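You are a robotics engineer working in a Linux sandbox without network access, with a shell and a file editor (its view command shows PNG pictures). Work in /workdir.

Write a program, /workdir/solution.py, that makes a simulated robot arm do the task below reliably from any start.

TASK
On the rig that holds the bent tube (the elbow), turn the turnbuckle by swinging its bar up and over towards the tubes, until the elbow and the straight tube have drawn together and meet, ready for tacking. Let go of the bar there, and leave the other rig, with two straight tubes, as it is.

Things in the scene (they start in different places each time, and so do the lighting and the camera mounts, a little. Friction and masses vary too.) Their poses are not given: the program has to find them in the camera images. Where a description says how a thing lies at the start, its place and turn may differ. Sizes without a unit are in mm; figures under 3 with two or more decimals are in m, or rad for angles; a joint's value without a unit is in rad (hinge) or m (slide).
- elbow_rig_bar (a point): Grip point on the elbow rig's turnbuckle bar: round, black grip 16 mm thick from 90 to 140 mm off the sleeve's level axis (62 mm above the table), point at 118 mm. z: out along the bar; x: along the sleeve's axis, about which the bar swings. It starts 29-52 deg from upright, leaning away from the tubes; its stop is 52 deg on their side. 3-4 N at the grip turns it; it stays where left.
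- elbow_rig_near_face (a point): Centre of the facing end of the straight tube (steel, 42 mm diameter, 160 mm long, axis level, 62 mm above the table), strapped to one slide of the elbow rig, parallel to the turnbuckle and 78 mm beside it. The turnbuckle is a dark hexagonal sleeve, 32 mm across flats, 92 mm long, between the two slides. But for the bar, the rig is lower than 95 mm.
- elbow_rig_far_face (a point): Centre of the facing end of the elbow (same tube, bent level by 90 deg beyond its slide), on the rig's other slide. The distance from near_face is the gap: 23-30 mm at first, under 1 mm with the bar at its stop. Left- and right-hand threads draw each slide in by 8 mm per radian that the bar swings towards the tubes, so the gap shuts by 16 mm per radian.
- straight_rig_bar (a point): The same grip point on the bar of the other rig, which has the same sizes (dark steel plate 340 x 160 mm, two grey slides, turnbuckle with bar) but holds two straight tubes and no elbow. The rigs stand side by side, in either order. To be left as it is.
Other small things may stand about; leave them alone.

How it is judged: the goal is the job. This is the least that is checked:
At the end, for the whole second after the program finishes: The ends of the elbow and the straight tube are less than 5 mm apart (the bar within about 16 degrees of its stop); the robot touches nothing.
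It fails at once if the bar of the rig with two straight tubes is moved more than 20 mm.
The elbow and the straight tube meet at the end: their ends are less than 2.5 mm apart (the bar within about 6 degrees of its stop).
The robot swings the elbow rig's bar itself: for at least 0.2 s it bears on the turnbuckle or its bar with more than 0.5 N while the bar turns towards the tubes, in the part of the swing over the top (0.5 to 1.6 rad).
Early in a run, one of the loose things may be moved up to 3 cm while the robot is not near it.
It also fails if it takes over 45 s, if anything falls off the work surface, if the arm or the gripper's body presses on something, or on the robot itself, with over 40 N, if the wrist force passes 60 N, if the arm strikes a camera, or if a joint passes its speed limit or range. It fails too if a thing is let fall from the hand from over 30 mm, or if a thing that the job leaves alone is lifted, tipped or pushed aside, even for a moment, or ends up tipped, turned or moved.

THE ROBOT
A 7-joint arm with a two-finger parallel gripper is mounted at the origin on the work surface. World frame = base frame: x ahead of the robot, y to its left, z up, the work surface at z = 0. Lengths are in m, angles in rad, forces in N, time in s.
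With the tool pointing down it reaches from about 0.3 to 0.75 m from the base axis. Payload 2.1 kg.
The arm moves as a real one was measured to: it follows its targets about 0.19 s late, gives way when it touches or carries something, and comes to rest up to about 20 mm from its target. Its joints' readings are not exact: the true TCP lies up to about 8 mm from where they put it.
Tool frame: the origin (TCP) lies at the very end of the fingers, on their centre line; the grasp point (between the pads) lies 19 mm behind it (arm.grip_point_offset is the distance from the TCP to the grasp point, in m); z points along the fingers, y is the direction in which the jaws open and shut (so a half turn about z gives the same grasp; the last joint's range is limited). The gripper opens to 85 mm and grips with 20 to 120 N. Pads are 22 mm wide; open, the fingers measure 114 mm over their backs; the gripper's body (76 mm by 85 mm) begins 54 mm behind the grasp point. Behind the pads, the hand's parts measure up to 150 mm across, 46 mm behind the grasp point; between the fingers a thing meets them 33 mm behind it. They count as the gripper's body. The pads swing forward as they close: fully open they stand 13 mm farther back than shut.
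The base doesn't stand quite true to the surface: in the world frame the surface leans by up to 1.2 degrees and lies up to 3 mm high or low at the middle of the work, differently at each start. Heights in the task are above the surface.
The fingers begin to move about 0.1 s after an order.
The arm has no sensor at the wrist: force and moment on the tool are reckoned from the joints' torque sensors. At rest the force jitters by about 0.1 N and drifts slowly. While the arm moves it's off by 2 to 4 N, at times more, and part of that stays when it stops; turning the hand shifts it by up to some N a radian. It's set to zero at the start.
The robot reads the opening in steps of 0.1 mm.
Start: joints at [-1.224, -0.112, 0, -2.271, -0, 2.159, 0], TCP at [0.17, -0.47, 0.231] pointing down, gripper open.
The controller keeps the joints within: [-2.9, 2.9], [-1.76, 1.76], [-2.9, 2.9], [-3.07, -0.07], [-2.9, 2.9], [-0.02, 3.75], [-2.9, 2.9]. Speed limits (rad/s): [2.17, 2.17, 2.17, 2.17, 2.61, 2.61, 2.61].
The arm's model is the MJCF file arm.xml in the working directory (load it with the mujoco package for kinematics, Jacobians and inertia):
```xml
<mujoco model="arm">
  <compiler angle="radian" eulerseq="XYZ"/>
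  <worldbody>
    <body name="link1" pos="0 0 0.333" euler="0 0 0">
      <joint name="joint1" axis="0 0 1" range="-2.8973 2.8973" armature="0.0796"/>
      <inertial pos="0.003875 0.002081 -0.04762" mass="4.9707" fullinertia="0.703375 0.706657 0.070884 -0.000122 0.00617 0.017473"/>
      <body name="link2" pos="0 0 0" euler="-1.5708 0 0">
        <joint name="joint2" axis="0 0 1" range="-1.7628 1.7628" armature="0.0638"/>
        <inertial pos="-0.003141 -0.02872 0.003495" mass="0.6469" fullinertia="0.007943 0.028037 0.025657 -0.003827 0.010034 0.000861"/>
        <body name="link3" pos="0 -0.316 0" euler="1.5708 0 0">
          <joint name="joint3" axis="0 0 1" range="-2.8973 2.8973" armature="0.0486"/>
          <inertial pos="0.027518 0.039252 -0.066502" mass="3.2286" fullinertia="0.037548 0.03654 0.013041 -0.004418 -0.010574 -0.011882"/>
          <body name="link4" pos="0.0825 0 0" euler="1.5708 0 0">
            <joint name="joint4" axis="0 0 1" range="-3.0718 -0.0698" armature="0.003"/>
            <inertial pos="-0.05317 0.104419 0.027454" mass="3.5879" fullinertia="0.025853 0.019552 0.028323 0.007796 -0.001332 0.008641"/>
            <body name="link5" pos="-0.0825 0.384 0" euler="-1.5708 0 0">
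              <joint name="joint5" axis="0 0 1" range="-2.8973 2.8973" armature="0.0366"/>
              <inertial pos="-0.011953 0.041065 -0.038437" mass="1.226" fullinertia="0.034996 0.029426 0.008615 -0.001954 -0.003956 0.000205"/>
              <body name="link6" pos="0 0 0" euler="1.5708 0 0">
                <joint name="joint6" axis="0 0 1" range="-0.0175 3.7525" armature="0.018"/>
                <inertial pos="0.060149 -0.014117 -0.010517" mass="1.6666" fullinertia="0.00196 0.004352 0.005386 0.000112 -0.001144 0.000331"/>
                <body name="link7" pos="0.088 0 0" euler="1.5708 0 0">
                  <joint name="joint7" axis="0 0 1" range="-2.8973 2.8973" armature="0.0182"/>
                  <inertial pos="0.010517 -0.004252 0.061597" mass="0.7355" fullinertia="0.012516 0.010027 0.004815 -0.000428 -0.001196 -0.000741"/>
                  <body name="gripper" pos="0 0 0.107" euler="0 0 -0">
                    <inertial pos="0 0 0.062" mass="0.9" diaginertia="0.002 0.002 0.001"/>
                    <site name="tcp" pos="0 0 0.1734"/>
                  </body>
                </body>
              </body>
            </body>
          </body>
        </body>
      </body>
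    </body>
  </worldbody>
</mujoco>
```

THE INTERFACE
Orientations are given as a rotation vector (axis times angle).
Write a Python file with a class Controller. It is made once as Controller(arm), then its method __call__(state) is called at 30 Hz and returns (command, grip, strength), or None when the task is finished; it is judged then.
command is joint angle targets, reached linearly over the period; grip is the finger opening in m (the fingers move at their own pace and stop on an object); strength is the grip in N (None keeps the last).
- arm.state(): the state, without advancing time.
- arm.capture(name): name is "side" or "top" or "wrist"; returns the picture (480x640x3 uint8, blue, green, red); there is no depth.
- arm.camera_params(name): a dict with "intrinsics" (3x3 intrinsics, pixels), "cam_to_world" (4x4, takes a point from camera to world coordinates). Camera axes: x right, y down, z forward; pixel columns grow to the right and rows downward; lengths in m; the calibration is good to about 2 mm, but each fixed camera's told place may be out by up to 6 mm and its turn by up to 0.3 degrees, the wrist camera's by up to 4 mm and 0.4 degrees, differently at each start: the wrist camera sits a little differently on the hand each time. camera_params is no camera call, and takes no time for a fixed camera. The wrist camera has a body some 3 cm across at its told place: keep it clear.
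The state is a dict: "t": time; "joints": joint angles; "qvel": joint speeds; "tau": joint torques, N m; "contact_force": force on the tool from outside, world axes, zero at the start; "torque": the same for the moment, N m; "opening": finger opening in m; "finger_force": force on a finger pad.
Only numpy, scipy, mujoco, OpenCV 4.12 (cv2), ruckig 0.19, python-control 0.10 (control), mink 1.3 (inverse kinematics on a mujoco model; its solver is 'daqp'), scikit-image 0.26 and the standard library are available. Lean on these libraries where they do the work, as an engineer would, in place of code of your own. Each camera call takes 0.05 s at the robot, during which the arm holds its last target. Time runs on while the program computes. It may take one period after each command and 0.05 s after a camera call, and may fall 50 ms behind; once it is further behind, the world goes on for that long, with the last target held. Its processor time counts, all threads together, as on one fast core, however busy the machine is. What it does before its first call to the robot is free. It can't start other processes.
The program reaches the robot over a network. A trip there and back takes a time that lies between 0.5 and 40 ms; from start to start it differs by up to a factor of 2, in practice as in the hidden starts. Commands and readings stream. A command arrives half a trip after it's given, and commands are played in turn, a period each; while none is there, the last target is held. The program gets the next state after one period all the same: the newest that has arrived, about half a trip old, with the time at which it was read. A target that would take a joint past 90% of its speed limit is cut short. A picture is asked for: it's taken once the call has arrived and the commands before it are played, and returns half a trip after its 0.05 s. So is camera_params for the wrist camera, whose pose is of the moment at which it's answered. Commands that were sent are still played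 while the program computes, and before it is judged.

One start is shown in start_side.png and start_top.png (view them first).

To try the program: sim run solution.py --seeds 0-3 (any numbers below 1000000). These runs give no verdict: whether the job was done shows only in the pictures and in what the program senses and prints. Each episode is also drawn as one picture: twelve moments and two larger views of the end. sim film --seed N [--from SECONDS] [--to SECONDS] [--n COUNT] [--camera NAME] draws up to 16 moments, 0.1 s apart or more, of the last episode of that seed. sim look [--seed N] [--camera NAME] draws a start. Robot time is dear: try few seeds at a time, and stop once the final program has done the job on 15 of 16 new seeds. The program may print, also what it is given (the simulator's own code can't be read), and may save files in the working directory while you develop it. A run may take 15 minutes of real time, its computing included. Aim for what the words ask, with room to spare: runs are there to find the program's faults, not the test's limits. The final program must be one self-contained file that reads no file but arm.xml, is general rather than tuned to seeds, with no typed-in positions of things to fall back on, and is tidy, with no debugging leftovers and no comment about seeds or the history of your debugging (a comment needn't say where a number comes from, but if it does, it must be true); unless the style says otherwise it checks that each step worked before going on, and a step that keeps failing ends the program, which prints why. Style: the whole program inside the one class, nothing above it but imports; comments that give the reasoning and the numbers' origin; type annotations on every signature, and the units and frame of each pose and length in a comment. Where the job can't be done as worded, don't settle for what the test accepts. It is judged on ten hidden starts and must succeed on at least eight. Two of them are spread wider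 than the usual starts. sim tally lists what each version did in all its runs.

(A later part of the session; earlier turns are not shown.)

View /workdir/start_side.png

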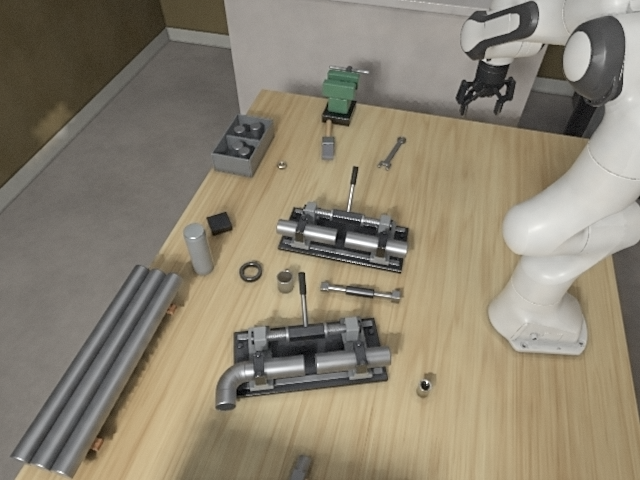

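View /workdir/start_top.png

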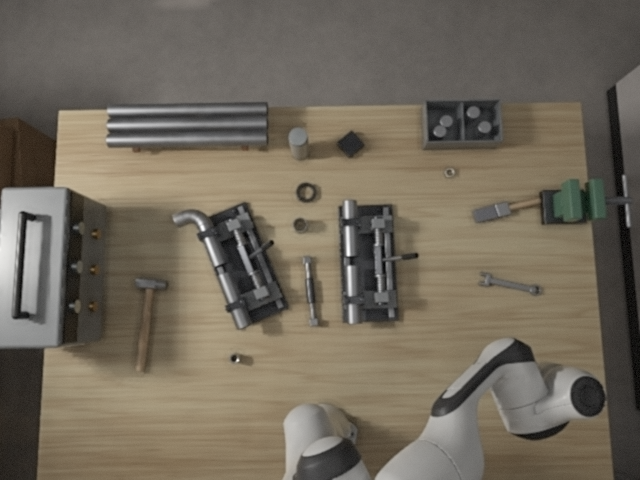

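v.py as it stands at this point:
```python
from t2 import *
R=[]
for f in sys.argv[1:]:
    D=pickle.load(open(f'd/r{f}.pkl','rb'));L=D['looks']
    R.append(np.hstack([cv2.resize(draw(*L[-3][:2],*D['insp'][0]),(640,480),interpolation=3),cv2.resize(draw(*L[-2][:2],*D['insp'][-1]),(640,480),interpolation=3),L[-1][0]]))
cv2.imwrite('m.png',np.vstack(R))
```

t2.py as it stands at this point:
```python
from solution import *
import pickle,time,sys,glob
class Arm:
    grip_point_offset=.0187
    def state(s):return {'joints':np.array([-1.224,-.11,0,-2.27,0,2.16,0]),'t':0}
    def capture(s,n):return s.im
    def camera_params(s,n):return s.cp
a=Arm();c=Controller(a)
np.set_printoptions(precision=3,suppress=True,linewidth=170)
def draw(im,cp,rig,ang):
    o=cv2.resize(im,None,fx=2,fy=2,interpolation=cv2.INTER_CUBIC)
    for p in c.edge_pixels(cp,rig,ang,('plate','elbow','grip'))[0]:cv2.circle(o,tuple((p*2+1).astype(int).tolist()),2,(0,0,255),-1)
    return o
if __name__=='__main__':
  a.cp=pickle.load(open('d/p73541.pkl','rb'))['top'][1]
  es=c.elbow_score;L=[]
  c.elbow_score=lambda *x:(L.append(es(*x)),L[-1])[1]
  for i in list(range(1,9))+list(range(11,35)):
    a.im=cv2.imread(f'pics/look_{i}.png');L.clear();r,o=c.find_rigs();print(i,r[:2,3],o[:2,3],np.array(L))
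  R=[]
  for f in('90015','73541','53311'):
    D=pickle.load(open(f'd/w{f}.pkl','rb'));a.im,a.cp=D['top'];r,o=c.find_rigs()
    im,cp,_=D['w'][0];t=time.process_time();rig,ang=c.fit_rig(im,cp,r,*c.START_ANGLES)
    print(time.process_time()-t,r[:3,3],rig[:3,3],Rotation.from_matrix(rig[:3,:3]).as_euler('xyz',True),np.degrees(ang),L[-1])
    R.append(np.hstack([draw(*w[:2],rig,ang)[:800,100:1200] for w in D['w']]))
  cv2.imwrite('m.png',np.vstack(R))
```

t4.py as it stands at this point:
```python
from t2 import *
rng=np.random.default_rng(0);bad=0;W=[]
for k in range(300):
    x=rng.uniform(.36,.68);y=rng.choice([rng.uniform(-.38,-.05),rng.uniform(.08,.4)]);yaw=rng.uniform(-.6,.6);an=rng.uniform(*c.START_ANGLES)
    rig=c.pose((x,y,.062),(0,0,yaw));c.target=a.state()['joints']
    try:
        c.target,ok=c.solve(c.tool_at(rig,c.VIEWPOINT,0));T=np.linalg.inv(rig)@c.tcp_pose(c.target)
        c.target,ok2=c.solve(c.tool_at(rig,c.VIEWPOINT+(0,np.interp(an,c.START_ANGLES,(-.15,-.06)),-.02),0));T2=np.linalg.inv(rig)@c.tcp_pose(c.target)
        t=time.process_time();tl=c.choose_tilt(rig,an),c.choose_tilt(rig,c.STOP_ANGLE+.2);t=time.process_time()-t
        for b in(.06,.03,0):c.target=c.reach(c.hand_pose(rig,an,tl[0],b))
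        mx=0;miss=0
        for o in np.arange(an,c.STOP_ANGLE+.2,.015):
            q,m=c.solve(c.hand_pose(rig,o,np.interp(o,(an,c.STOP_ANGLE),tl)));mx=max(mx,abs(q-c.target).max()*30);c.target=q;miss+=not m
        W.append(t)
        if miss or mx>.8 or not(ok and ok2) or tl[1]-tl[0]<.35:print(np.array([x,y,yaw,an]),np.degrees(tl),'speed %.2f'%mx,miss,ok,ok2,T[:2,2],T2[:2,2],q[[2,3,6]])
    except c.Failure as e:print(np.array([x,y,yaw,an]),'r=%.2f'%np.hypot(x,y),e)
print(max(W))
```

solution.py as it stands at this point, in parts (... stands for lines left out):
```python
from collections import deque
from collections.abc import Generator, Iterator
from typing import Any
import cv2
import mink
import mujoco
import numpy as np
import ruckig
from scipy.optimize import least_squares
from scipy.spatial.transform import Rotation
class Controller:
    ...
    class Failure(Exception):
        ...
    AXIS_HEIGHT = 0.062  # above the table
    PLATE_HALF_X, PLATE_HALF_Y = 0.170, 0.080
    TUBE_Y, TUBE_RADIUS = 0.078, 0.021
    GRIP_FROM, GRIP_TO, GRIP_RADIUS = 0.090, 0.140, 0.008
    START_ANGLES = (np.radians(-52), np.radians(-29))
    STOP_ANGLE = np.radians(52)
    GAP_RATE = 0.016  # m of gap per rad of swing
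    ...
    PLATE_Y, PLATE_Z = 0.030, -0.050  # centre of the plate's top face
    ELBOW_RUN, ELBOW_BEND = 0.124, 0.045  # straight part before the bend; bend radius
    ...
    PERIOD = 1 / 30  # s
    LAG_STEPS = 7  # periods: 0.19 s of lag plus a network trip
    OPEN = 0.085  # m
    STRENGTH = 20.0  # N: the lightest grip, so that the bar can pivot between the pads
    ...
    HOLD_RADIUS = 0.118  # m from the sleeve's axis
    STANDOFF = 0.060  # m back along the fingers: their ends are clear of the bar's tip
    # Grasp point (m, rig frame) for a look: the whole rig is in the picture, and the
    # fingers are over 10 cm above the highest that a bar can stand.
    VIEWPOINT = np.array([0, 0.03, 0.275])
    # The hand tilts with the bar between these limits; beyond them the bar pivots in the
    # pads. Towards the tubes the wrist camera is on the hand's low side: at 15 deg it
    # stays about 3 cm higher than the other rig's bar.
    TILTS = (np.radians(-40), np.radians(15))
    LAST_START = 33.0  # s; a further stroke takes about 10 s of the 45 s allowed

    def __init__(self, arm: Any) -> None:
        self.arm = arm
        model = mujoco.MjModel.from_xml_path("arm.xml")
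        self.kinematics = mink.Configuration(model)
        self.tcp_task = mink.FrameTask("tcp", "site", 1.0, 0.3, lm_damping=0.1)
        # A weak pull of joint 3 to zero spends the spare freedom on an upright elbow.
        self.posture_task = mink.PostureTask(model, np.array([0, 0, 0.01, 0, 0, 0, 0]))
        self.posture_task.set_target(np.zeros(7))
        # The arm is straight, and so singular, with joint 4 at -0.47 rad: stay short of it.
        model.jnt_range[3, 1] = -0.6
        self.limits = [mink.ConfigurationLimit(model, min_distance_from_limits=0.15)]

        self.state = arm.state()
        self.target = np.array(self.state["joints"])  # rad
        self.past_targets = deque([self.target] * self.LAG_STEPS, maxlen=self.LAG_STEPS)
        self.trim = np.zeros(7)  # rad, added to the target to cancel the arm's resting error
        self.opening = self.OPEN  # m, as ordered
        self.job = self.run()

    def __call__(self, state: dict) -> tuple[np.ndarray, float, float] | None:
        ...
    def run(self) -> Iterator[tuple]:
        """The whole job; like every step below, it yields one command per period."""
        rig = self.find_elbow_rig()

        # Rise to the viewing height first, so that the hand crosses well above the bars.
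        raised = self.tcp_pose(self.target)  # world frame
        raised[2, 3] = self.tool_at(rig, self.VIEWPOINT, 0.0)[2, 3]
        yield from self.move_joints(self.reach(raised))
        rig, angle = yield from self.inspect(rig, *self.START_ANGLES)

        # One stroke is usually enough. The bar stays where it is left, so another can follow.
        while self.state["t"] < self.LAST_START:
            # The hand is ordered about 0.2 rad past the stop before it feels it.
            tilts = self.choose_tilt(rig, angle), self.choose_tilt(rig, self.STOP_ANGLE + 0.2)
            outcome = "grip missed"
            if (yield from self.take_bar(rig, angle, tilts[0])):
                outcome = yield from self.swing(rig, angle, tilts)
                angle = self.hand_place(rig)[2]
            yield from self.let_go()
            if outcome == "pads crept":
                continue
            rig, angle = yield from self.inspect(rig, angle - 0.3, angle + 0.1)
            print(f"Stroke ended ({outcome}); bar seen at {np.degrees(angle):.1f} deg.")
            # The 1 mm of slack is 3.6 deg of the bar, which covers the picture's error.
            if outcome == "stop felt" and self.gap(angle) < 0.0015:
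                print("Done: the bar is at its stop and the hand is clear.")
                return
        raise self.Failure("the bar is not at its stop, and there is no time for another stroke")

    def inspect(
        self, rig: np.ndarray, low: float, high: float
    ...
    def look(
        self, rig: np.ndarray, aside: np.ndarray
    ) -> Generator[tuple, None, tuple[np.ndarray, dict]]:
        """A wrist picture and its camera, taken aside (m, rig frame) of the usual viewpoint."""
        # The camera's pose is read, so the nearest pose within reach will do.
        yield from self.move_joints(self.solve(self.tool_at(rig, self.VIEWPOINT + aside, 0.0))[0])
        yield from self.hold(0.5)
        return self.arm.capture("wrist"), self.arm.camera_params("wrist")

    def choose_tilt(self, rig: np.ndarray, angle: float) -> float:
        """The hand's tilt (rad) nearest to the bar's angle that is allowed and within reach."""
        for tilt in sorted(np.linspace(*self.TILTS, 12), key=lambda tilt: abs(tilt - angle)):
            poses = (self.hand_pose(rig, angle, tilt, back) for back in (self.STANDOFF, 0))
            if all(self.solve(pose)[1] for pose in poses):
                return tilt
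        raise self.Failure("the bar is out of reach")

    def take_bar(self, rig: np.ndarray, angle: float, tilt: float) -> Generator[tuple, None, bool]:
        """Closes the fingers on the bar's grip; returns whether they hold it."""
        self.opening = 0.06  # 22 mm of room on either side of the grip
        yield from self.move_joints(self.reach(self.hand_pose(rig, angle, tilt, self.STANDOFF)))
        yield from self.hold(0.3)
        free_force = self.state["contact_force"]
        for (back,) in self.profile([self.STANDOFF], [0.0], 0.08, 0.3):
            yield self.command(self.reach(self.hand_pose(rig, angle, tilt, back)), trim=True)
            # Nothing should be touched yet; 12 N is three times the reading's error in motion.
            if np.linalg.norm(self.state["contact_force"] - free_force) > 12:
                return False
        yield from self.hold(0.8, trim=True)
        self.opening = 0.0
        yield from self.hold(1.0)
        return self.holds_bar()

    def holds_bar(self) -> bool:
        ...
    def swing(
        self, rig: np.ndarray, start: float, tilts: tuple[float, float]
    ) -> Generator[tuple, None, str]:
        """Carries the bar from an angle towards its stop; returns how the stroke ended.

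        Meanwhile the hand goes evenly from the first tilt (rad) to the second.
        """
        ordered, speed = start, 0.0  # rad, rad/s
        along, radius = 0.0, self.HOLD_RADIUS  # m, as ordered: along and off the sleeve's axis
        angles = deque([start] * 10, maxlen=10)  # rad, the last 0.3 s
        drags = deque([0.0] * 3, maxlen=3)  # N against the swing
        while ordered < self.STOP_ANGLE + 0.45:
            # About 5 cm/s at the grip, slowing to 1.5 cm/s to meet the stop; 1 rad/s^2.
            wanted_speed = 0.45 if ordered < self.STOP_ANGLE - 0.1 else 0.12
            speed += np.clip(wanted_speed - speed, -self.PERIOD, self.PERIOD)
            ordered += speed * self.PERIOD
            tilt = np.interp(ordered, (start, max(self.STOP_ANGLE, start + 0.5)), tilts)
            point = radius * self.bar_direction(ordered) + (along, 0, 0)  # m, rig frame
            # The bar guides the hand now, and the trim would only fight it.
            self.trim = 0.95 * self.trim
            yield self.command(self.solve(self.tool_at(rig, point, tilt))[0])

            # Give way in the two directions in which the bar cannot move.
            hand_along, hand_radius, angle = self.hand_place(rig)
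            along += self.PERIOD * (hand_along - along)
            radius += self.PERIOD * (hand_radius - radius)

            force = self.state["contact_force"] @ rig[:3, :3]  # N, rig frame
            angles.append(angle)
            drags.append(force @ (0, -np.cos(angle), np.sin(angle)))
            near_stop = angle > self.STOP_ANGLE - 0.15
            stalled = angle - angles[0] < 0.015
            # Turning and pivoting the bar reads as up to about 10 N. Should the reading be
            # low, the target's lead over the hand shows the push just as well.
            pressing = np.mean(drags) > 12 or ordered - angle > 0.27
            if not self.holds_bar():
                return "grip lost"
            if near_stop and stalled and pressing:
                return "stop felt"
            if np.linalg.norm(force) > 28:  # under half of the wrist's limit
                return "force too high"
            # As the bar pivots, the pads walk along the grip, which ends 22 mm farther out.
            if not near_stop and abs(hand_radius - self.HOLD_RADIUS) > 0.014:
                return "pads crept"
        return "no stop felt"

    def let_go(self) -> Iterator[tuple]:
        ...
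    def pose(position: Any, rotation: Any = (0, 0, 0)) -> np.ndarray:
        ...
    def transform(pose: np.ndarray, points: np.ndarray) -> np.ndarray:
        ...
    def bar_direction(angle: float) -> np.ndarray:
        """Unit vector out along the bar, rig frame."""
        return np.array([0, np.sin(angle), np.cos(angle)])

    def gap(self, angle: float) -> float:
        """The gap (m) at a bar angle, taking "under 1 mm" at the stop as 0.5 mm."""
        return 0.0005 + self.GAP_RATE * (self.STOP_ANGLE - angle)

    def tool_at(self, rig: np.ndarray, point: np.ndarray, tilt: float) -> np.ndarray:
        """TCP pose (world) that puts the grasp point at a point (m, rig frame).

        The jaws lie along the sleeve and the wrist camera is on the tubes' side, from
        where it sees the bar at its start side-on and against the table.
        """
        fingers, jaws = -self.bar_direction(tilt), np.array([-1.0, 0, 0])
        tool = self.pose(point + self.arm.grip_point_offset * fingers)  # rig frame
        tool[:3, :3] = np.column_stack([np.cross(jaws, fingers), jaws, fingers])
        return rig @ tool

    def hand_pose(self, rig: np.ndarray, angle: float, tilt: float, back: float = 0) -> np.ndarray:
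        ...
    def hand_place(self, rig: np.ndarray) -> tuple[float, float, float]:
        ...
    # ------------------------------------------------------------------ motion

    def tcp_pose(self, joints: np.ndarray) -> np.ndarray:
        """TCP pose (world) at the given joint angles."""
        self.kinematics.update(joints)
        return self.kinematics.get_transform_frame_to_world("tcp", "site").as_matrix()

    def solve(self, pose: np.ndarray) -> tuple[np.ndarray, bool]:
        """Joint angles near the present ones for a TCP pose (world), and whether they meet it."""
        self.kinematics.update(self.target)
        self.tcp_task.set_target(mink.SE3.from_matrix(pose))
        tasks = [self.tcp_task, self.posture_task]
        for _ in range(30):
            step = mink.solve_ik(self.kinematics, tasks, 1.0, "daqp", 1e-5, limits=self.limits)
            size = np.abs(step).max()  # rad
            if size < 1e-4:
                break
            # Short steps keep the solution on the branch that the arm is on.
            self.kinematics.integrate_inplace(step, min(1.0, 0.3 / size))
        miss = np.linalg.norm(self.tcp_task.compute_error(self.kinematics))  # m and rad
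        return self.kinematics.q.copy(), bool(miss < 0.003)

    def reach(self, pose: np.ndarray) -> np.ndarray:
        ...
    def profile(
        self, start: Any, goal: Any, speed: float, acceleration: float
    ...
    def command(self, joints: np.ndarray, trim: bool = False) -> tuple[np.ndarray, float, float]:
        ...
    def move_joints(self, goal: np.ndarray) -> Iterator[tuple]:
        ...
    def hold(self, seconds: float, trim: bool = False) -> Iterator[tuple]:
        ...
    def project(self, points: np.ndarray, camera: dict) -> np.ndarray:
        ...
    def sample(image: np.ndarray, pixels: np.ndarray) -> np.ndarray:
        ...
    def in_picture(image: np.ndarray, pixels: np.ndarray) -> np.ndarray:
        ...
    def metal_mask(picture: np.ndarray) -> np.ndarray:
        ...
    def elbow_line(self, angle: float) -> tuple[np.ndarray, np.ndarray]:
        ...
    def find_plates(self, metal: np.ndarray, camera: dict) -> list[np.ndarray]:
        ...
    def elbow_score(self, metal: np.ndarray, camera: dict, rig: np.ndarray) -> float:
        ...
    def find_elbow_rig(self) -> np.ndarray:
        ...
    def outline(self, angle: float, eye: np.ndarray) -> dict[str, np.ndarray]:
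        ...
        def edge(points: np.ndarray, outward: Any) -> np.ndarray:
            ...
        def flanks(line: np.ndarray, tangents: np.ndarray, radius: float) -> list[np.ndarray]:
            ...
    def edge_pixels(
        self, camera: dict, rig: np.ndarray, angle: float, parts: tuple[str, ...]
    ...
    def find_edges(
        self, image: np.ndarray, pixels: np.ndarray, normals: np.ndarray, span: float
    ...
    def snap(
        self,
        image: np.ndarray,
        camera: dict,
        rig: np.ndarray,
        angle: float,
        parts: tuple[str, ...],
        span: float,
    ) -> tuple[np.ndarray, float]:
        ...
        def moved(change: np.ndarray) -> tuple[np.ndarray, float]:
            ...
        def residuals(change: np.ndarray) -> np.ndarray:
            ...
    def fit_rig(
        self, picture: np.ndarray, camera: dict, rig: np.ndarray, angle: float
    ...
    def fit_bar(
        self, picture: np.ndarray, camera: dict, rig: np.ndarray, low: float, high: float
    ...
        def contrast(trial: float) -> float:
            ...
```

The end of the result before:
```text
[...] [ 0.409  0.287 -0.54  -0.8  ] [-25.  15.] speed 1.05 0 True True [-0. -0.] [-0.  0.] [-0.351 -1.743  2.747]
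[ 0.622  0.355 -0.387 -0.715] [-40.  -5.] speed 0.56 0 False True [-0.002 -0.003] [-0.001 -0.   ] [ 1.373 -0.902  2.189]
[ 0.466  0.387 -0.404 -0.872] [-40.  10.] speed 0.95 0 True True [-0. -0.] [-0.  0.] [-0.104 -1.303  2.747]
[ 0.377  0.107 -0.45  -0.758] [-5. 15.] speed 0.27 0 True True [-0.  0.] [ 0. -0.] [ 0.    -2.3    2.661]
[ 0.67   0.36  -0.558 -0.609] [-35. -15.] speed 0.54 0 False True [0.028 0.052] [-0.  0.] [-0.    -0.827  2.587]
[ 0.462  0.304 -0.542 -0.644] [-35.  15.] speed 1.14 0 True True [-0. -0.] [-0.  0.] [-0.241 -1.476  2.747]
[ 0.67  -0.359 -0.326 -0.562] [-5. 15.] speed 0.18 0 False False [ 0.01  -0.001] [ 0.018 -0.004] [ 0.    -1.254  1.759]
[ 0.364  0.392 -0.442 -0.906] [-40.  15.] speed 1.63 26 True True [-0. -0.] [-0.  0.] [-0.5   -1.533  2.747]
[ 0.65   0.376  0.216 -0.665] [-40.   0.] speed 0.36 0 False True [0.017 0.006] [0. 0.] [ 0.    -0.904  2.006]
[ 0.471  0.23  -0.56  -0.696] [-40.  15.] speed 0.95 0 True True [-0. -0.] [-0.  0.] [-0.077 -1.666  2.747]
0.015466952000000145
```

```bash
cd /workdir; python - <<'E'
s=open('solution.py').read()
def rep(a,b):
    global s
    assert s.count(a)==1,a
    s=s.replace(a,b)
def block(a,b,new):
    global s
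    i=s.index(a);j=s.index(b);s=s[:i]+new+s[j:]
block("            # The hand is ordered about 0.2",'            outcome = "grip missed"',"            tilts = self.choose_tilts(rig, angle)\n")
block("    def choose_tilt(","    def take_bar(",'''    def choose_tilts(self, rig: np.ndarray, start: float) -> tuple[float, float]:
        """The hand's first and last tilt (rad) for a stroke: as near the bar's as the arm allows."""
        options = np.linspace(*self.TILTS, 12)
        end = self.STOP_ANGLE + 0.2  # rad; the target gets about this far before the stop is felt
        for last in options[::-1]:
            if not all(self.solve(self.hand_pose(rig, end, last, b))[1] for b in (0, self.STANDOFF)):
                continue
            for first in sorted(options, key=lambda tilt: abs(tilt - start)):
                if self.can_swing(rig, start, end, (first, last)):
                    return first, last
        raise self.Failure("the bar's swing is out of reach")

    def can_swing(
        self, rig: np.ndarray, start: float, end: float, tilts: tuple[float, float]
    ) -> bool:
        """Rehearses a stroke between two angles (rad) on the arm's model."""
        joints, met = self.solve(self.hand_pose(rig, start, tilts[0], self.STANDOFF))
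        path = []
        for angle in np.arange(start, end, 0.1):
            pose = self.hand_pose(rig, angle, self.tilt_at(angle, start, tilts))  # world frame
            joints, met_here = self.solve(pose, joints)
            if not (met and met_here):
                return False
            path.append(joints)
        # A joint that has to turn twice as fast as the bar is a sign of a near singularity.
        return bool(np.all(abs(np.diff(path, axis=0)) < 0.2))

''')
rep("            tilt = np.interp(ordered, (start, max(self.STOP_ANGLE, start + 0.5)), tilts)","            tilt = self.tilt_at(ordered, start, tilts)")
rep("    def tool_at(",'''    def tilt_at(self, angle: float, start: float, tilts: tuple[float, float]) -> float:
        """The hand's tilt (rad) during a stroke from start; it never turns faster than the bar."""
        end = max(self.STOP_ANGLE, start + abs(tilts[1] - tilts[0]))
        return float(np.interp(angle, (start, end), tilts))

    def tool_at(''')
rep('''    def solve(self, pose: np.ndarray) -> tuple[np.ndarray, bool]:
        """Joint angles near the present ones for a TCP pose (world), and whether they meet it."""
        self.kinematics.update(self.target)''','''    def solve(self, pose: np.ndarray, near: np.ndarray | None = None) -> tuple[np.ndarray, bool]:
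        """Joint angles for a TCP pose (world), and whether they meet it.

        The search starts from the joint angles near, or else from the present target.
        """
        self.kinematics.update(self.target if near is None else near)''')
block("        # The arm is straight","        self.limits",'''        # Joint 3 may not roll the arm on its side. Joint 4 stays short of straight (singular,
        # at -0.47 rad) and of folding the wrist against the base.
        model.jnt_range[2:4] = (-0.9, 0.9), (-2.85, -0.6)
''')
rep("on an upright elbow.","on keeping the arm upright.")
open('solution.py','w').write(s)
E
sed -i 's/c.choose_tilt(rig,an),c.choose_tilt(rig,c.STOP_ANGLE+.2)/c.choose_tilts(rig,an)/; s/ or not(ok and ok2)//' t4.py; python t4.py
(cat solution.py tail.txt; echo EXTRA=1) > dev.py; sim run dev.py --seeds 8,9,15,16,18,20
```

```text
[ 0.361  0.091 -0.389 -0.561] r=0.37 the bar's swing is out of reach
[ 0.533  0.215 -0.566 -0.858] [-40.  15.] speed 0.81 0 True True [-0.  0.] [ 0. -0.] [ 0.   -1.42  2.71]
[ 0.408  0.335 -0.538 -0.745] [-10.  -5.] speed 0.41 0 False True [-0.011  0.018] [-0.  0.] [-0.163 -2.001  2.747]
[ 0.397  0.377 -0.582 -0.561] [-15. -25.] speed 0.22 0 False False [-0.047  0.064] [-0.005  0.007] [ 0.    -2.203  2.553]
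[ 0.532  0.378 -0.551 -0.614] [-30.   5.] speed 0.92 0 True True [-0.  0.] [0. 0.] [-0.189 -1.077  2.747]
[ 0.388 -0.056 -0.592 -0.597] [15. 15.] speed 0.14 0 True True [-0.  0.] [ 0. -0.] [ 0.    -2.404  2.5  ]
[ 0.653 -0.338  0.443 -0.653] [ 5. 15.] speed 0.41 0 True False [ 0. -0.] [ 0.026 -0.038] [-0.    -1.989  1.059]
[ 0.381  0.202 -0.209 -0.509] [ 0. 15.] speed 0.20 0 True True [-0.  0.] [ 0. -0.] [ 0.    -2.172  2.621]
[ 0.679 -0.264  0.304 -0.731] [ 0. 15.] speed 0.40 0 True False [ 0. -0.] [ 0.028 -0.027] [-0.    -1.87   1.341]
[ 0.394  0.206 -0.321 -0.607] [ 0. 15.] speed 0.19 0 True True [-0.  0.] [ 0. -0.] [ 0.    -2.081  2.677]
[ 0.362 -0.142  0.188 -0.632] [-35. -30.] speed 0.16 0 True True [0. 0.] [-0. -0.] [ 0.    -2.672  0.609]
[ 0.63  -0.274  0.503 -0.791] [-5. 15.] speed 0.48 0 True False [ 0. -0.] [ 0.006 -0.009] [-0.    -2.165  1.119]
[ 0.364 -0.073 -0.149 -0.53 ] r=0.37 the bar's swing is out of reach
[ 0.365  0.141 -0.025 -0.687] r=0.39 the bar's swing is out of reach
[ 0.375 -0.062  0.038 -0.579] [-35. -35.] speed 0.14 0 True True [0. 0.] [-0. -0.] [ 0.    -2.693  0.714]
[ 0.446  0.165 -0.521 -0.891] [ 0. 15.] speed 0.20 0 True True [-0.  0.] [ 0. -0.] [ 0.    -1.936  2.707]
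[ 0.373  0.109 -0.2   -0.633] r=0.39 the bar's swing is out of reach
[ 0.403 -0.094  0.292 -0.8  ] [-40. -20.] speed 0.22 0 True True [0. 0.] [-0. -0.] [ 0.    -2.677  0.793]
[ 0.663 -0.277  0.321 -0.901] [ 0. 15.] speed 0.37 0 True False [ 0. -0.] [ 0.048 -0.052] [-0.    -1.937  1.307]
[ 0.409  0.287 -0.54  -0.8  ] [-5.  5.] speed 0.55 0 True True [-0.  0.] [ 0. -0.] [-0.233 -1.944  2.747]
[ 0.535  0.29  -0.562 -0.708] [-30.  15.] speed 0.91 0 True True [0. 0.] [ 0. -0.] [-0.068 -1.125  2.747]
[ 0.466  0.387 -0.404 -0.872] [-25.  15.] speed 0.86 0 True True [0. 0.] [ 0. -0.] [-0.147 -1.132  2.747]
[ 0.361 -0.121  0.14  -0.669] [-40. -30.] speed 0.34 0 True True [0. 0.] [-0. -0.] [ 0.026 -2.7    0.659]
[ 0.394 -0.185  0.207 -0.623] [-35. -15.] speed 0.23 0 True True [0. 0.] [-0. -0.] [ 0.    -2.663  0.786]
[ 0.377  0.107 -0.45  -0.758] r=0.39 the bar's swing is out of reach
[ 0.373 -0.173  0.28  -0.531] [-30. -20.] speed 0.19 0 True True [0. 0.] [-0. -0.] [ 0.    -2.694  0.65 ]
[ 0.67   0.36  -0.558 -0.609] [-35. -15.] speed 0.54 0 False True [0.028 0.052] [-0.  0.] [-0.    -0.827  2.587]
[ 0.462  0.304 -0.542 -0.644] [-25.  15.] speed 0.92 0 True True [-0.  0.] [ 0. -0.] [-0.241 -1.476  2.747]
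[ 0.67  -0.359 -0.326 -0.562] [-5. 15.] speed 0.18 0 False False [ 0.01  -0.001] [ 0.018 -0.004] [ 0.    -1.254  1.759]
[ 0.364  0.392 -0.442 -0.906] [-10. -10.] speed 0.36 0 False True [-0.023  0.034] [-0.  0.] [-0.123 -2.053  2.747]
[ 0.497  0.337 -0.375 -0.755] [-40.  15.] speed 0.86 0 True True [0. 0.] [ 0. -0.] [ 0.    -1.239  2.712]
[ 0.367  0.147 -0.049 -0.599] [15. 15.] speed 0.14 0 True True [-0.  0.] [ 0. -0.] [ 0.    -2.404  2.487]
0.16116614000000018
seed 8: ran (22.55 s, 0.75 s of it while the program computed)
  peaks (forces smoothed over 0.04 s; joint_speed as a share of its limit): {'wrist_N': 13.37, 'joint_speed': 0.56}
  printed:
    t 5.4 [0.5175 0.3286 0.0628] [-0.1 -0.3 28.4] bar -40.2 looks 2
    swing tilts [-40.  15.] stop felt [ -1.4 123.3  52.1]
    t 19.3 [0.518  0.3285 0.0629] [ 0.2 -0.2 28.4] bar 52.0 looks 3
    Stroke ended (stop felt); bar seen at 52.0 deg.
    Done: the bar is at its stop and the hand is clear.
    job time 19.3
    d/r68559.pkl
seed 9: ran (22.45 s, 0.78 s of it while the program computed)
  peaks (forces smoothed over 0.04 s; joint_speed as a share of its limit): {'wrist_N': 14.57, 'joint_speed': 0.47}
  printed:
    t 5.2 [ 0.4543 -0.1018  0.0644] [-0.3  0.4  0. ] bar -41.0 looks 2
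    swing tilts [-40.  15.] stop felt [ -2.5 122.9  53.4]
    t 19.2 [ 0.4544 -0.1024  0.0646] [0.1 0.3 0.1] bar 52.4 looks 3
    Stroke ended (stop felt); bar seen at 52.4 deg.
    Done: the bar is at its stop and the hand is clear.
    job time 19.2
    d/r44279.pkl
seed 15: ran (22.0 s, 0.75 s of it while the program computed)
  peaks (forces smoothed over 0.04 s; joint_speed as a share of its limit): {'wrist_N': 12.04, 'joint_speed': 0.47}
  printed:
    t 5.9 [0.4637 0.1579 0.0648] [  0.2  -0.2 -28.5] bar -30.2 looks 2
    swing tilts [-20.  15.] stop felt [  0.5 119.7  52. ]
    t 19.0 [0.464  0.1577 0.0647] [  0.5  -0.2 -28.4] bar 50.8 looks 3
    Stroke ended (stop felt); bar seen at 50.8 deg.
    Done: the bar is at its stop and the hand is clear.
    job time 19.0
    d/r2993.pkl
seed 16: ran (21.99 s, 0.75 s of it while the program computed)
  peaks (forces smoothed over 0.04 s; joint_speed as a share of its limit): {'wrist_N': 16.07, 'joint_speed': 0.56}
  printed:
    t 4.8 [ 0.643  -0.2012  0.069 ] [-0.4  0.3 26.4] bar -31.9 looks 2
    swing tilts [-10.  15.] stop felt [  1.3 124.6  54. ]
    t 18.6 [ 0.6432 -0.2017  0.0693] [-0.   0.2 26.4] bar 53.3 looks 3
    Stroke ended (stop felt); bar seen at 53.3 deg.
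    Done: the bar is at its stop and the hand is clear.
    job time 18.6
    d/r76556.pkl
seed 18: ran (23.12 s, 0.72 s of it while the program computed)
  peaks (forces smoothed over 0.04 s; joint_speed as a share of its limit): {'wrist_N': 13.49, 'joint_speed': 0.46}
  printed:
    t 5.5 [ 0.5962 -0.1593  0.0686] [  1.2  -1.4 -22.8] bar -48.4 looks 2
    swing tilts [-40.  15.] stop felt [ -3.4 127.   54.1]
    t 19.9 [ 0.5968 -0.1588  0.0677] [  0.4  -1.3 -22.7] bar 51.7 looks 3
    Stroke ended (stop felt); bar seen at 51.7 deg.
    Done: the bar is at its stop and the hand is clear.
    job time 19.9
    d/r4583.pkl
seed 20: ran (22.57 s, 0.62 s of it while the program computed)
  peaks (forces smoothed over 0.04 s; joint_speed as a share of its limit): {'wrist_N': 16.24, 'joint_speed': 0.46}
  printed:
    t 5.0 [ 0.4435 -0.2713  0.0674] [ -0.5  -1.  -15.2] bar -39.9 looks 2
    swing tilts [-40.  15.] stop felt [ -0.5 126.   53.7]
    t 19.4 [ 0.4436 -0.2715  0.0677] [ -0.1  -1.  -15.1] bar 53.4 looks 3
    Stroke ended (stop felt); bar seen at 53.4 deg.
    Done: the bar is at its stop and the hand is clear.
    job time 19.4
    d/r9148.pkl
seed 8 drawn, picture: /workdir/pics/film_13_8.png
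seed 9 drawn, picture: /workdir/pics/film_13_9.png
seed 15 drawn, picture: /workdir/pics/film_13_15.png
seed 16 drawn, picture: /workdir/pics/film_13_16.png
seed 18 drawn, picture: /workdir/pics/film_13_18.png
seed 20 drawn, picture: /workdir/pics/film_13_20.png
6 run
```

```bash
cd /workdir; python v.py 68559 44279 2993 76556 4583 9148; python -c "
import cv2;i=cv2.imread('m.png');cv2.imwrite('m.png',cv2.resize(i,None,fx=.7,fy=.7,interpolation=3))"; sim film --seed 9 --from 7 --to 18 --n 12
```

View /workdir/m.png

View /workdir/pics/film_13_9.png

```text
picture: /workdir/pics/part_0_9.png
```

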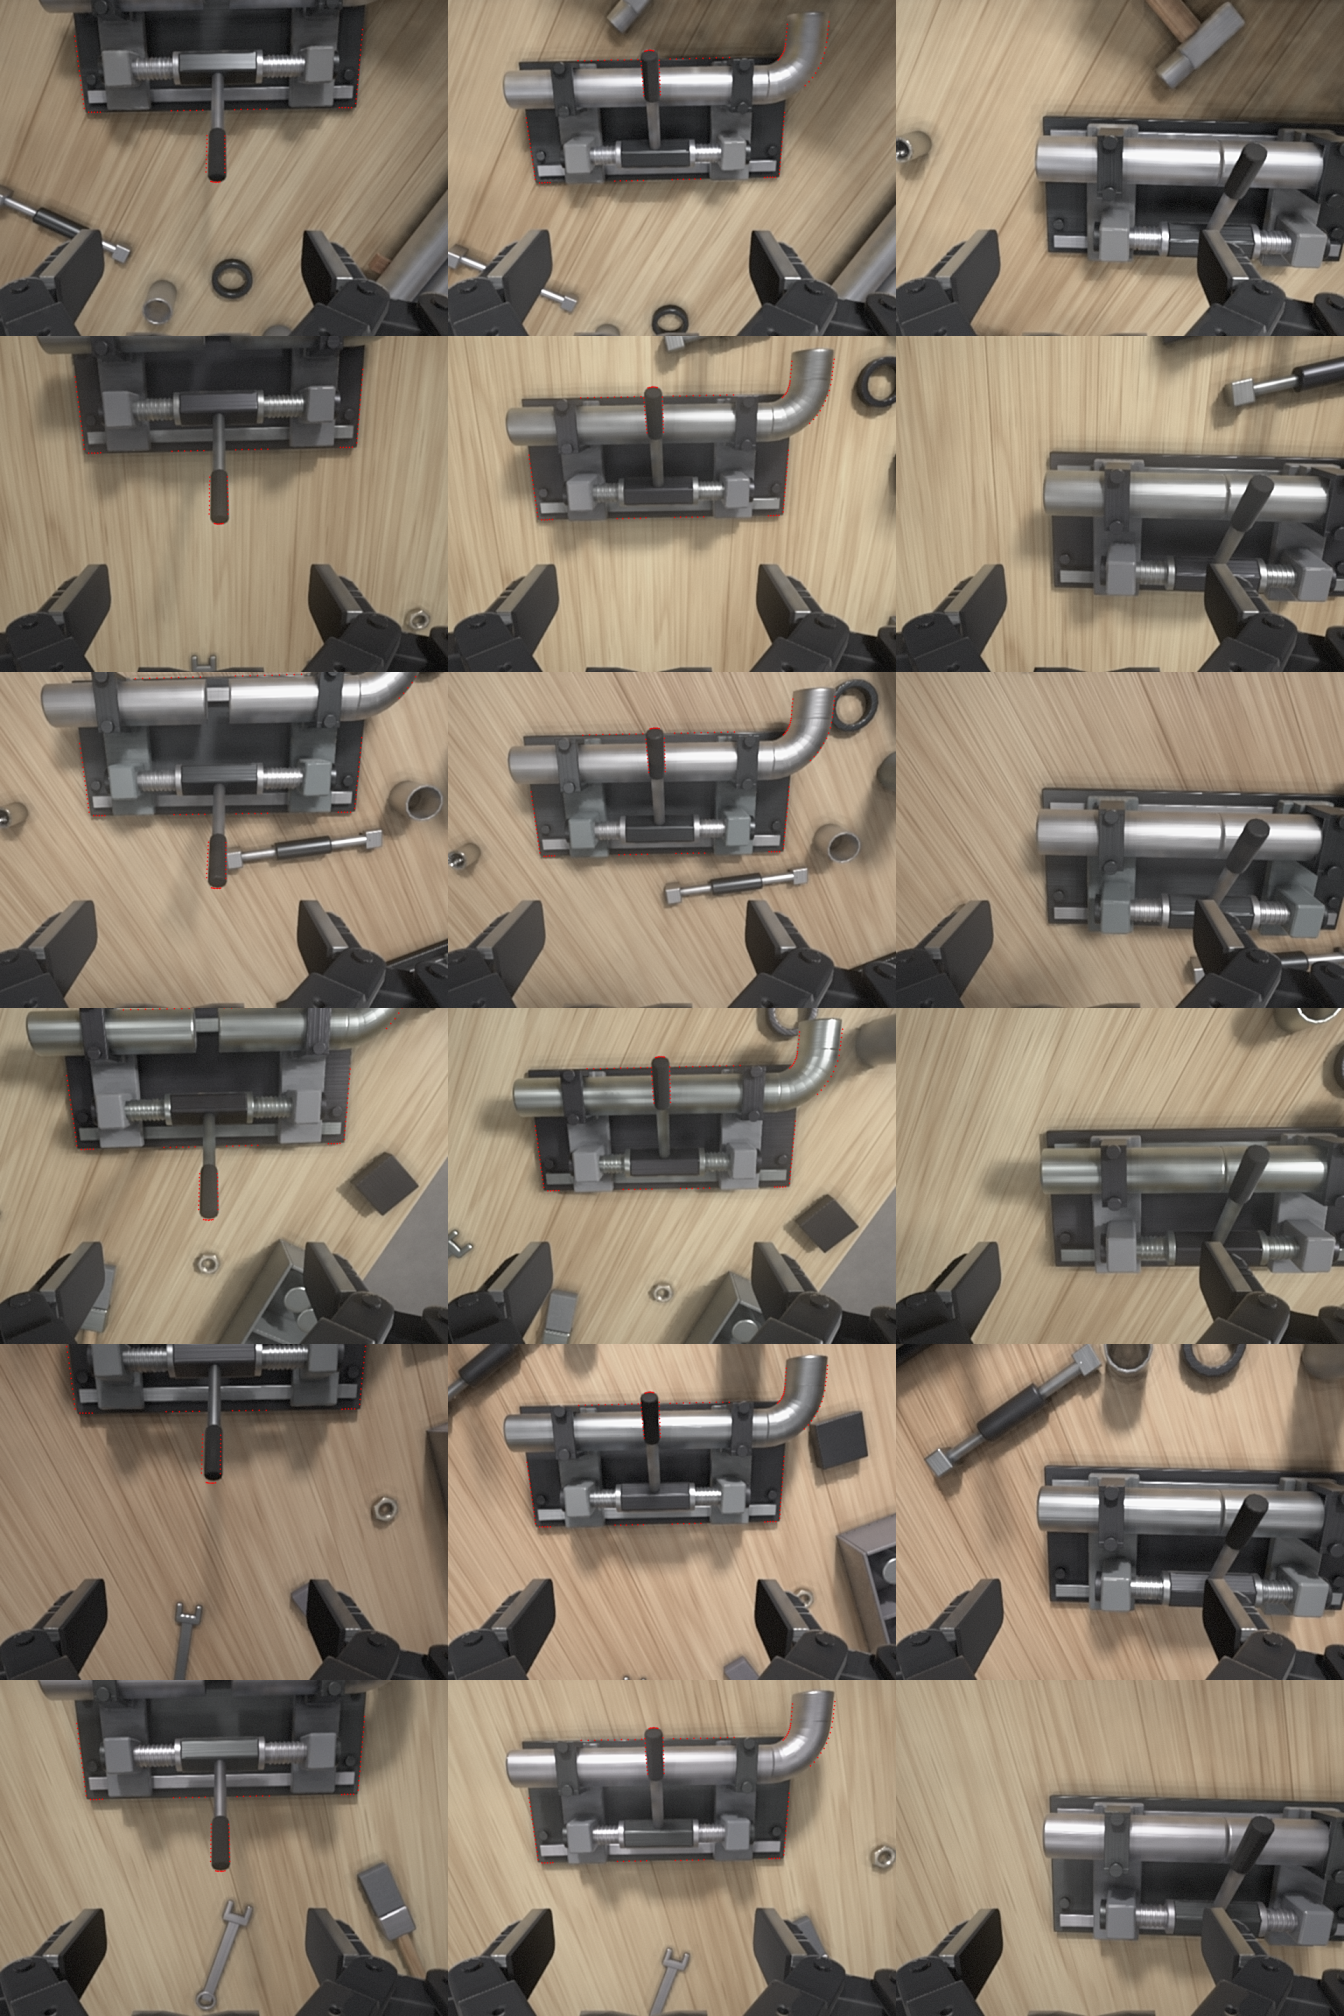

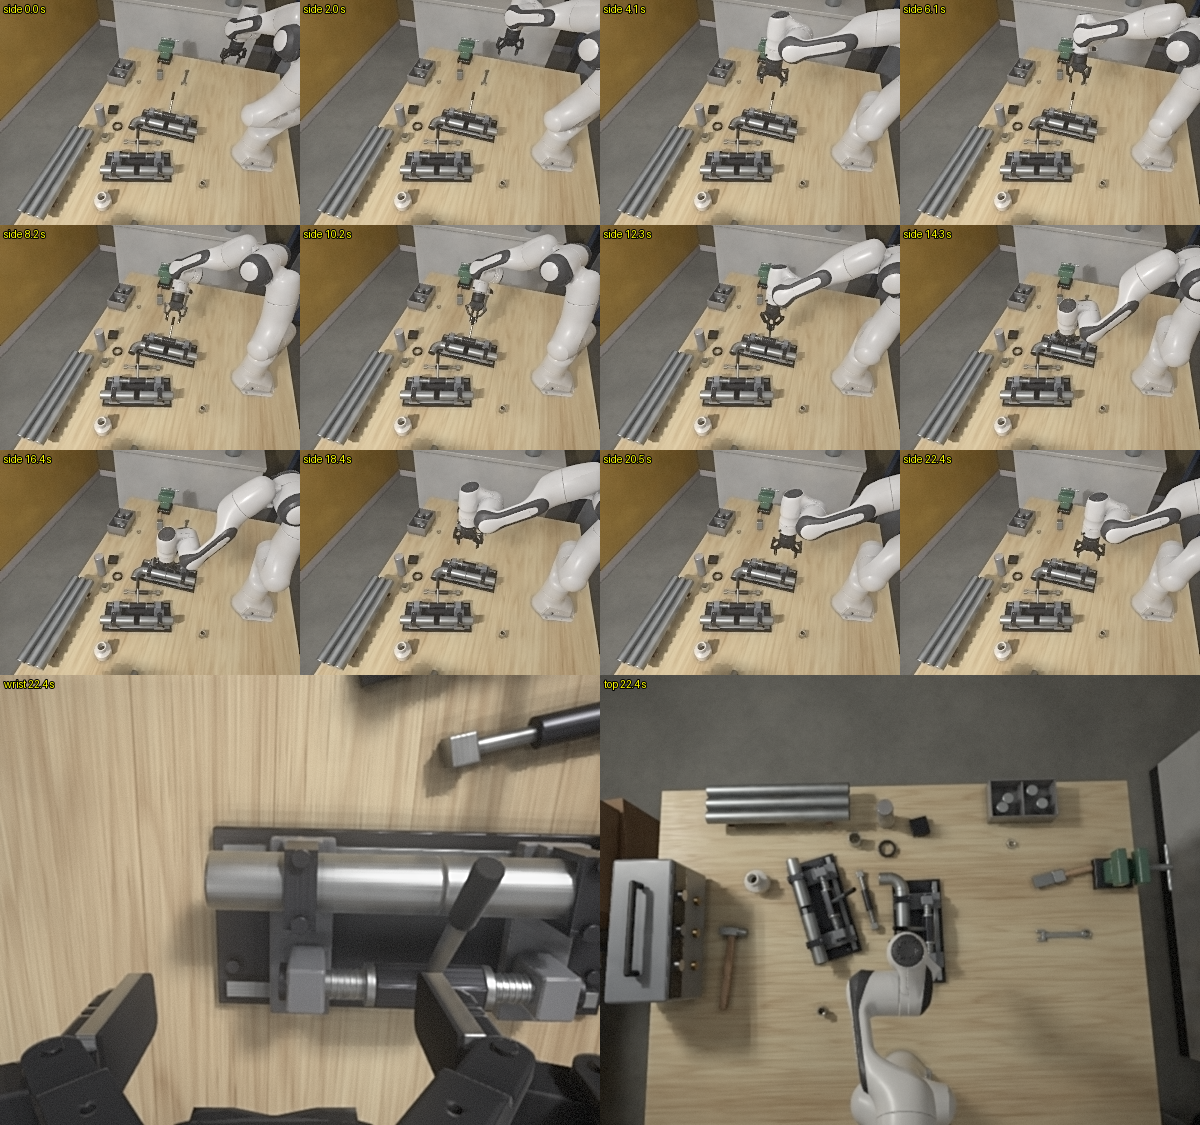

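```bash
cd /workdir; python - <<'E'
s=open('solution.py').read()
def rep(a,b):
    global s
    assert s.count(a)==1,a
    s=s.replace(a,b)
rep('''        # at -0.47 rad) and of folding the wrist against the base.
        model.jnt_range[2:4] = (-0.9, 0.9), (-2.85, -0.6)''','''        # at -0.47 rad) and of fully folded. Every range is then cut by a further 0.15 rad.
        model.jnt_range[2:4] = (-0.9, 0.9), (-3.0, -0.6)''')
rep('''            if not (met and met_here):
''','''            # The wrist, 0.28 m behind the TCP, keeps about as far from the base's axis as it
            # does at the inner end of the arm's reach (0.3 m).
            wrist = self.transform(pose, np.array([0, 0, -0.28]))  # m, world frame
            if not (met and met_here) or np.hypot(*wrist[:2]) < 0.29:
''')
rep("LAST_START = 33.0  # s; a further stroke takes about 10 s of the 45 s allowed","LAST_START = 30.0  # s; a whole stroke and its check take up to 15 s of the 45 s allowed")
open('solution.py','w').write(s)
E
python t4.py | grep -v "speed 0\.[0-8]"
cat > t5.py <<'E'
from t2 import *
rng=np.random.default_rng(0)
for f in glob.glob('d/r*.pkl'):
    D=pickle.load(open(f,'rb'));im,cp,r0=D['looks'][0];rig,an=D['insp'][0];E=[];n=0
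    for k in range(12):
        r=rig@c.pose([*rng.uniform(-.035,.035,2),0],(0,0,rng.uniform(-.08,.08)))
        r=c.fit_rig(im,cp,r,-.7)
        if r is not None:r,b=c.fit_bar(im,cp,r,*c.START_ANGLES)
        if r is None or b is None:n+=1
        else:E.append(abs(r[:3,3]-rig[:3,3])*1e3)
    print(f,'coarse err',((r0-rig)[:3,3]*1e3).round(),'rejected',n,'worst',np.max(E,0).round(1))
E
python t5.py
(cat solution.py tail.txt; echo EXTRA=1; echo "Controller.TILTS=(-1e-3,1e-3)") > f1.py
(cat solution.py tail.txt; cat <<'E'
EXTRA=1
B2=Controller
class Controller(B2):
    once=0
    def holds_bar(s):
        if s.ph=='swing' and not s.once and s.hand_place(s.D['insp'][0][0])[2]>0.1:
            s.once=1;return False
        return super().holds_bar()
E
) > f2.py
sim run f1.py --seeds 1; sim run f2.py --seeds 2
```

```text
[ 0.408  0.335 -0.538 -0.745] [-25.   5.] speed 0.97 0 False True [-0.011  0.018] [-0.  0.] [-0.345 -1.809  2.747]
[ 0.532  0.378 -0.551 -0.614] [-30.   5.] speed 0.92 0 True True [-0.  0.] [0. 0.] [-0.189 -1.077  2.747]
[ 0.394  0.206 -0.321 -0.607] [-30.  15.] speed 1.00 0 True True [-0.  0.] [ 0. -0.] [ 0.    -2.081  2.677]
[ 0.409  0.287 -0.54  -0.8  ] [-20.  15.] speed 1.01 2 True True [-0.  0.] [ 0. -0.] [-0.351 -1.743  2.747]
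[ 0.535  0.29  -0.562 -0.708] [-30.  15.] speed 0.91 0 True True [0. 0.] [ 0. -0.] [-0.068 -1.125  2.747]
[ 0.462  0.304 -0.542 -0.644] [-25.  15.] speed 0.92 0 True True [-0.  0.] [ 0. -0.] [-0.241 -1.476  2.747]
0.23440846900000034
d/r9148.pkl coarse err [-6.  2. -5.] rejected 0 worst [0.  0.1 0. ]
d/r68559.pkl coarse err [-8.  5. -1.] rejected 0 worst [0.1 0.  0. ]
d/r76556.pkl coarse err [-4.  4. -7.] rejected 1 worst [0. 0. 0.]
d/r82150.pkl coarse err [-4. 14. -8.] rejected 0 worst [0.1 0.2 0.1]
d/r2993.pkl coarse err [-2. 10. -3.] rejected 0 worst [0.  0.1 0.1]
d/r68297.pkl coarse err [-3. 24. -3.] rejected 0 worst [0.  0.1 0.1]
d/r44279.pkl coarse err [-4.  7. -2.] rejected 0 worst [0.  0.1 0.1]
d/r4583.pkl coarse err [-2. 16. -7.] rejected 0 worst [0.  0.1 0. ]
seed 1: ran (22.77 s, 0.53 s of it while the program computed)
  peaks (forces smoothed over 0.04 s; joint_speed as a share of its limit): {'wrist_N': 15.77, 'joint_speed': 0.46}
  printed:
    t 5.0 [ 0.4929 -0.2683  0.0649] [ 0.6  0.8 -8.9] bar -48.5 looks 2
    swing tilts [-0.  0.] stop felt [  2.  129.9  57.5]
    t 19.5 [ 0.4926 -0.2682  0.0641] [ 0.1  0.7 -9. ] bar 52.9 looks 3
    Stroke ended (stop felt); bar seen at 52.9 deg.
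    Done: the bar is at its stop and the hand is clear.
    job time 19.5
    d/r68297.pkl
seed 1 drawn, picture: /workdir/pics/film_14_1.png
1 run
seed 2: ran (31.72 s, 1.01 s of it while the program computed)
  peaks (forces smoothed over 0.04 s; joint_speed as a share of its limit): {'wrist_N': 15.82, 'joint_speed': 0.47}
  printed:
    t 6.1 [0.529  0.3011 0.065 ] [ 0.5 -1.  -9.7] bar -37.3 looks 2
    swing tilts [-35.  15.] grip lost [ -2.8 120.7   6.7]
    t 17.3 [0.5301 0.3003 0.0646] [  0.6  -0.4 -10. ] bar 15.5 looks 3
    Stroke ended (grip lost); bar seen at 15.5 deg.
    swing tilts [15. 15.] stop felt [ -7.4 119.6  53.5]
    t 28.7 [0.5294 0.3007 0.0648] [ 0.6 -1.  -9.8] bar 50.8 looks 4
    Stroke ended (stop felt); bar seen at 50.8 deg.
    Done: the bar is at its stop and the hand is clear.
    job time 28.7
    d/r17685.pkl
seed 2 drawn, picture: /workdir/pics/film_15_2.png
1 run
```

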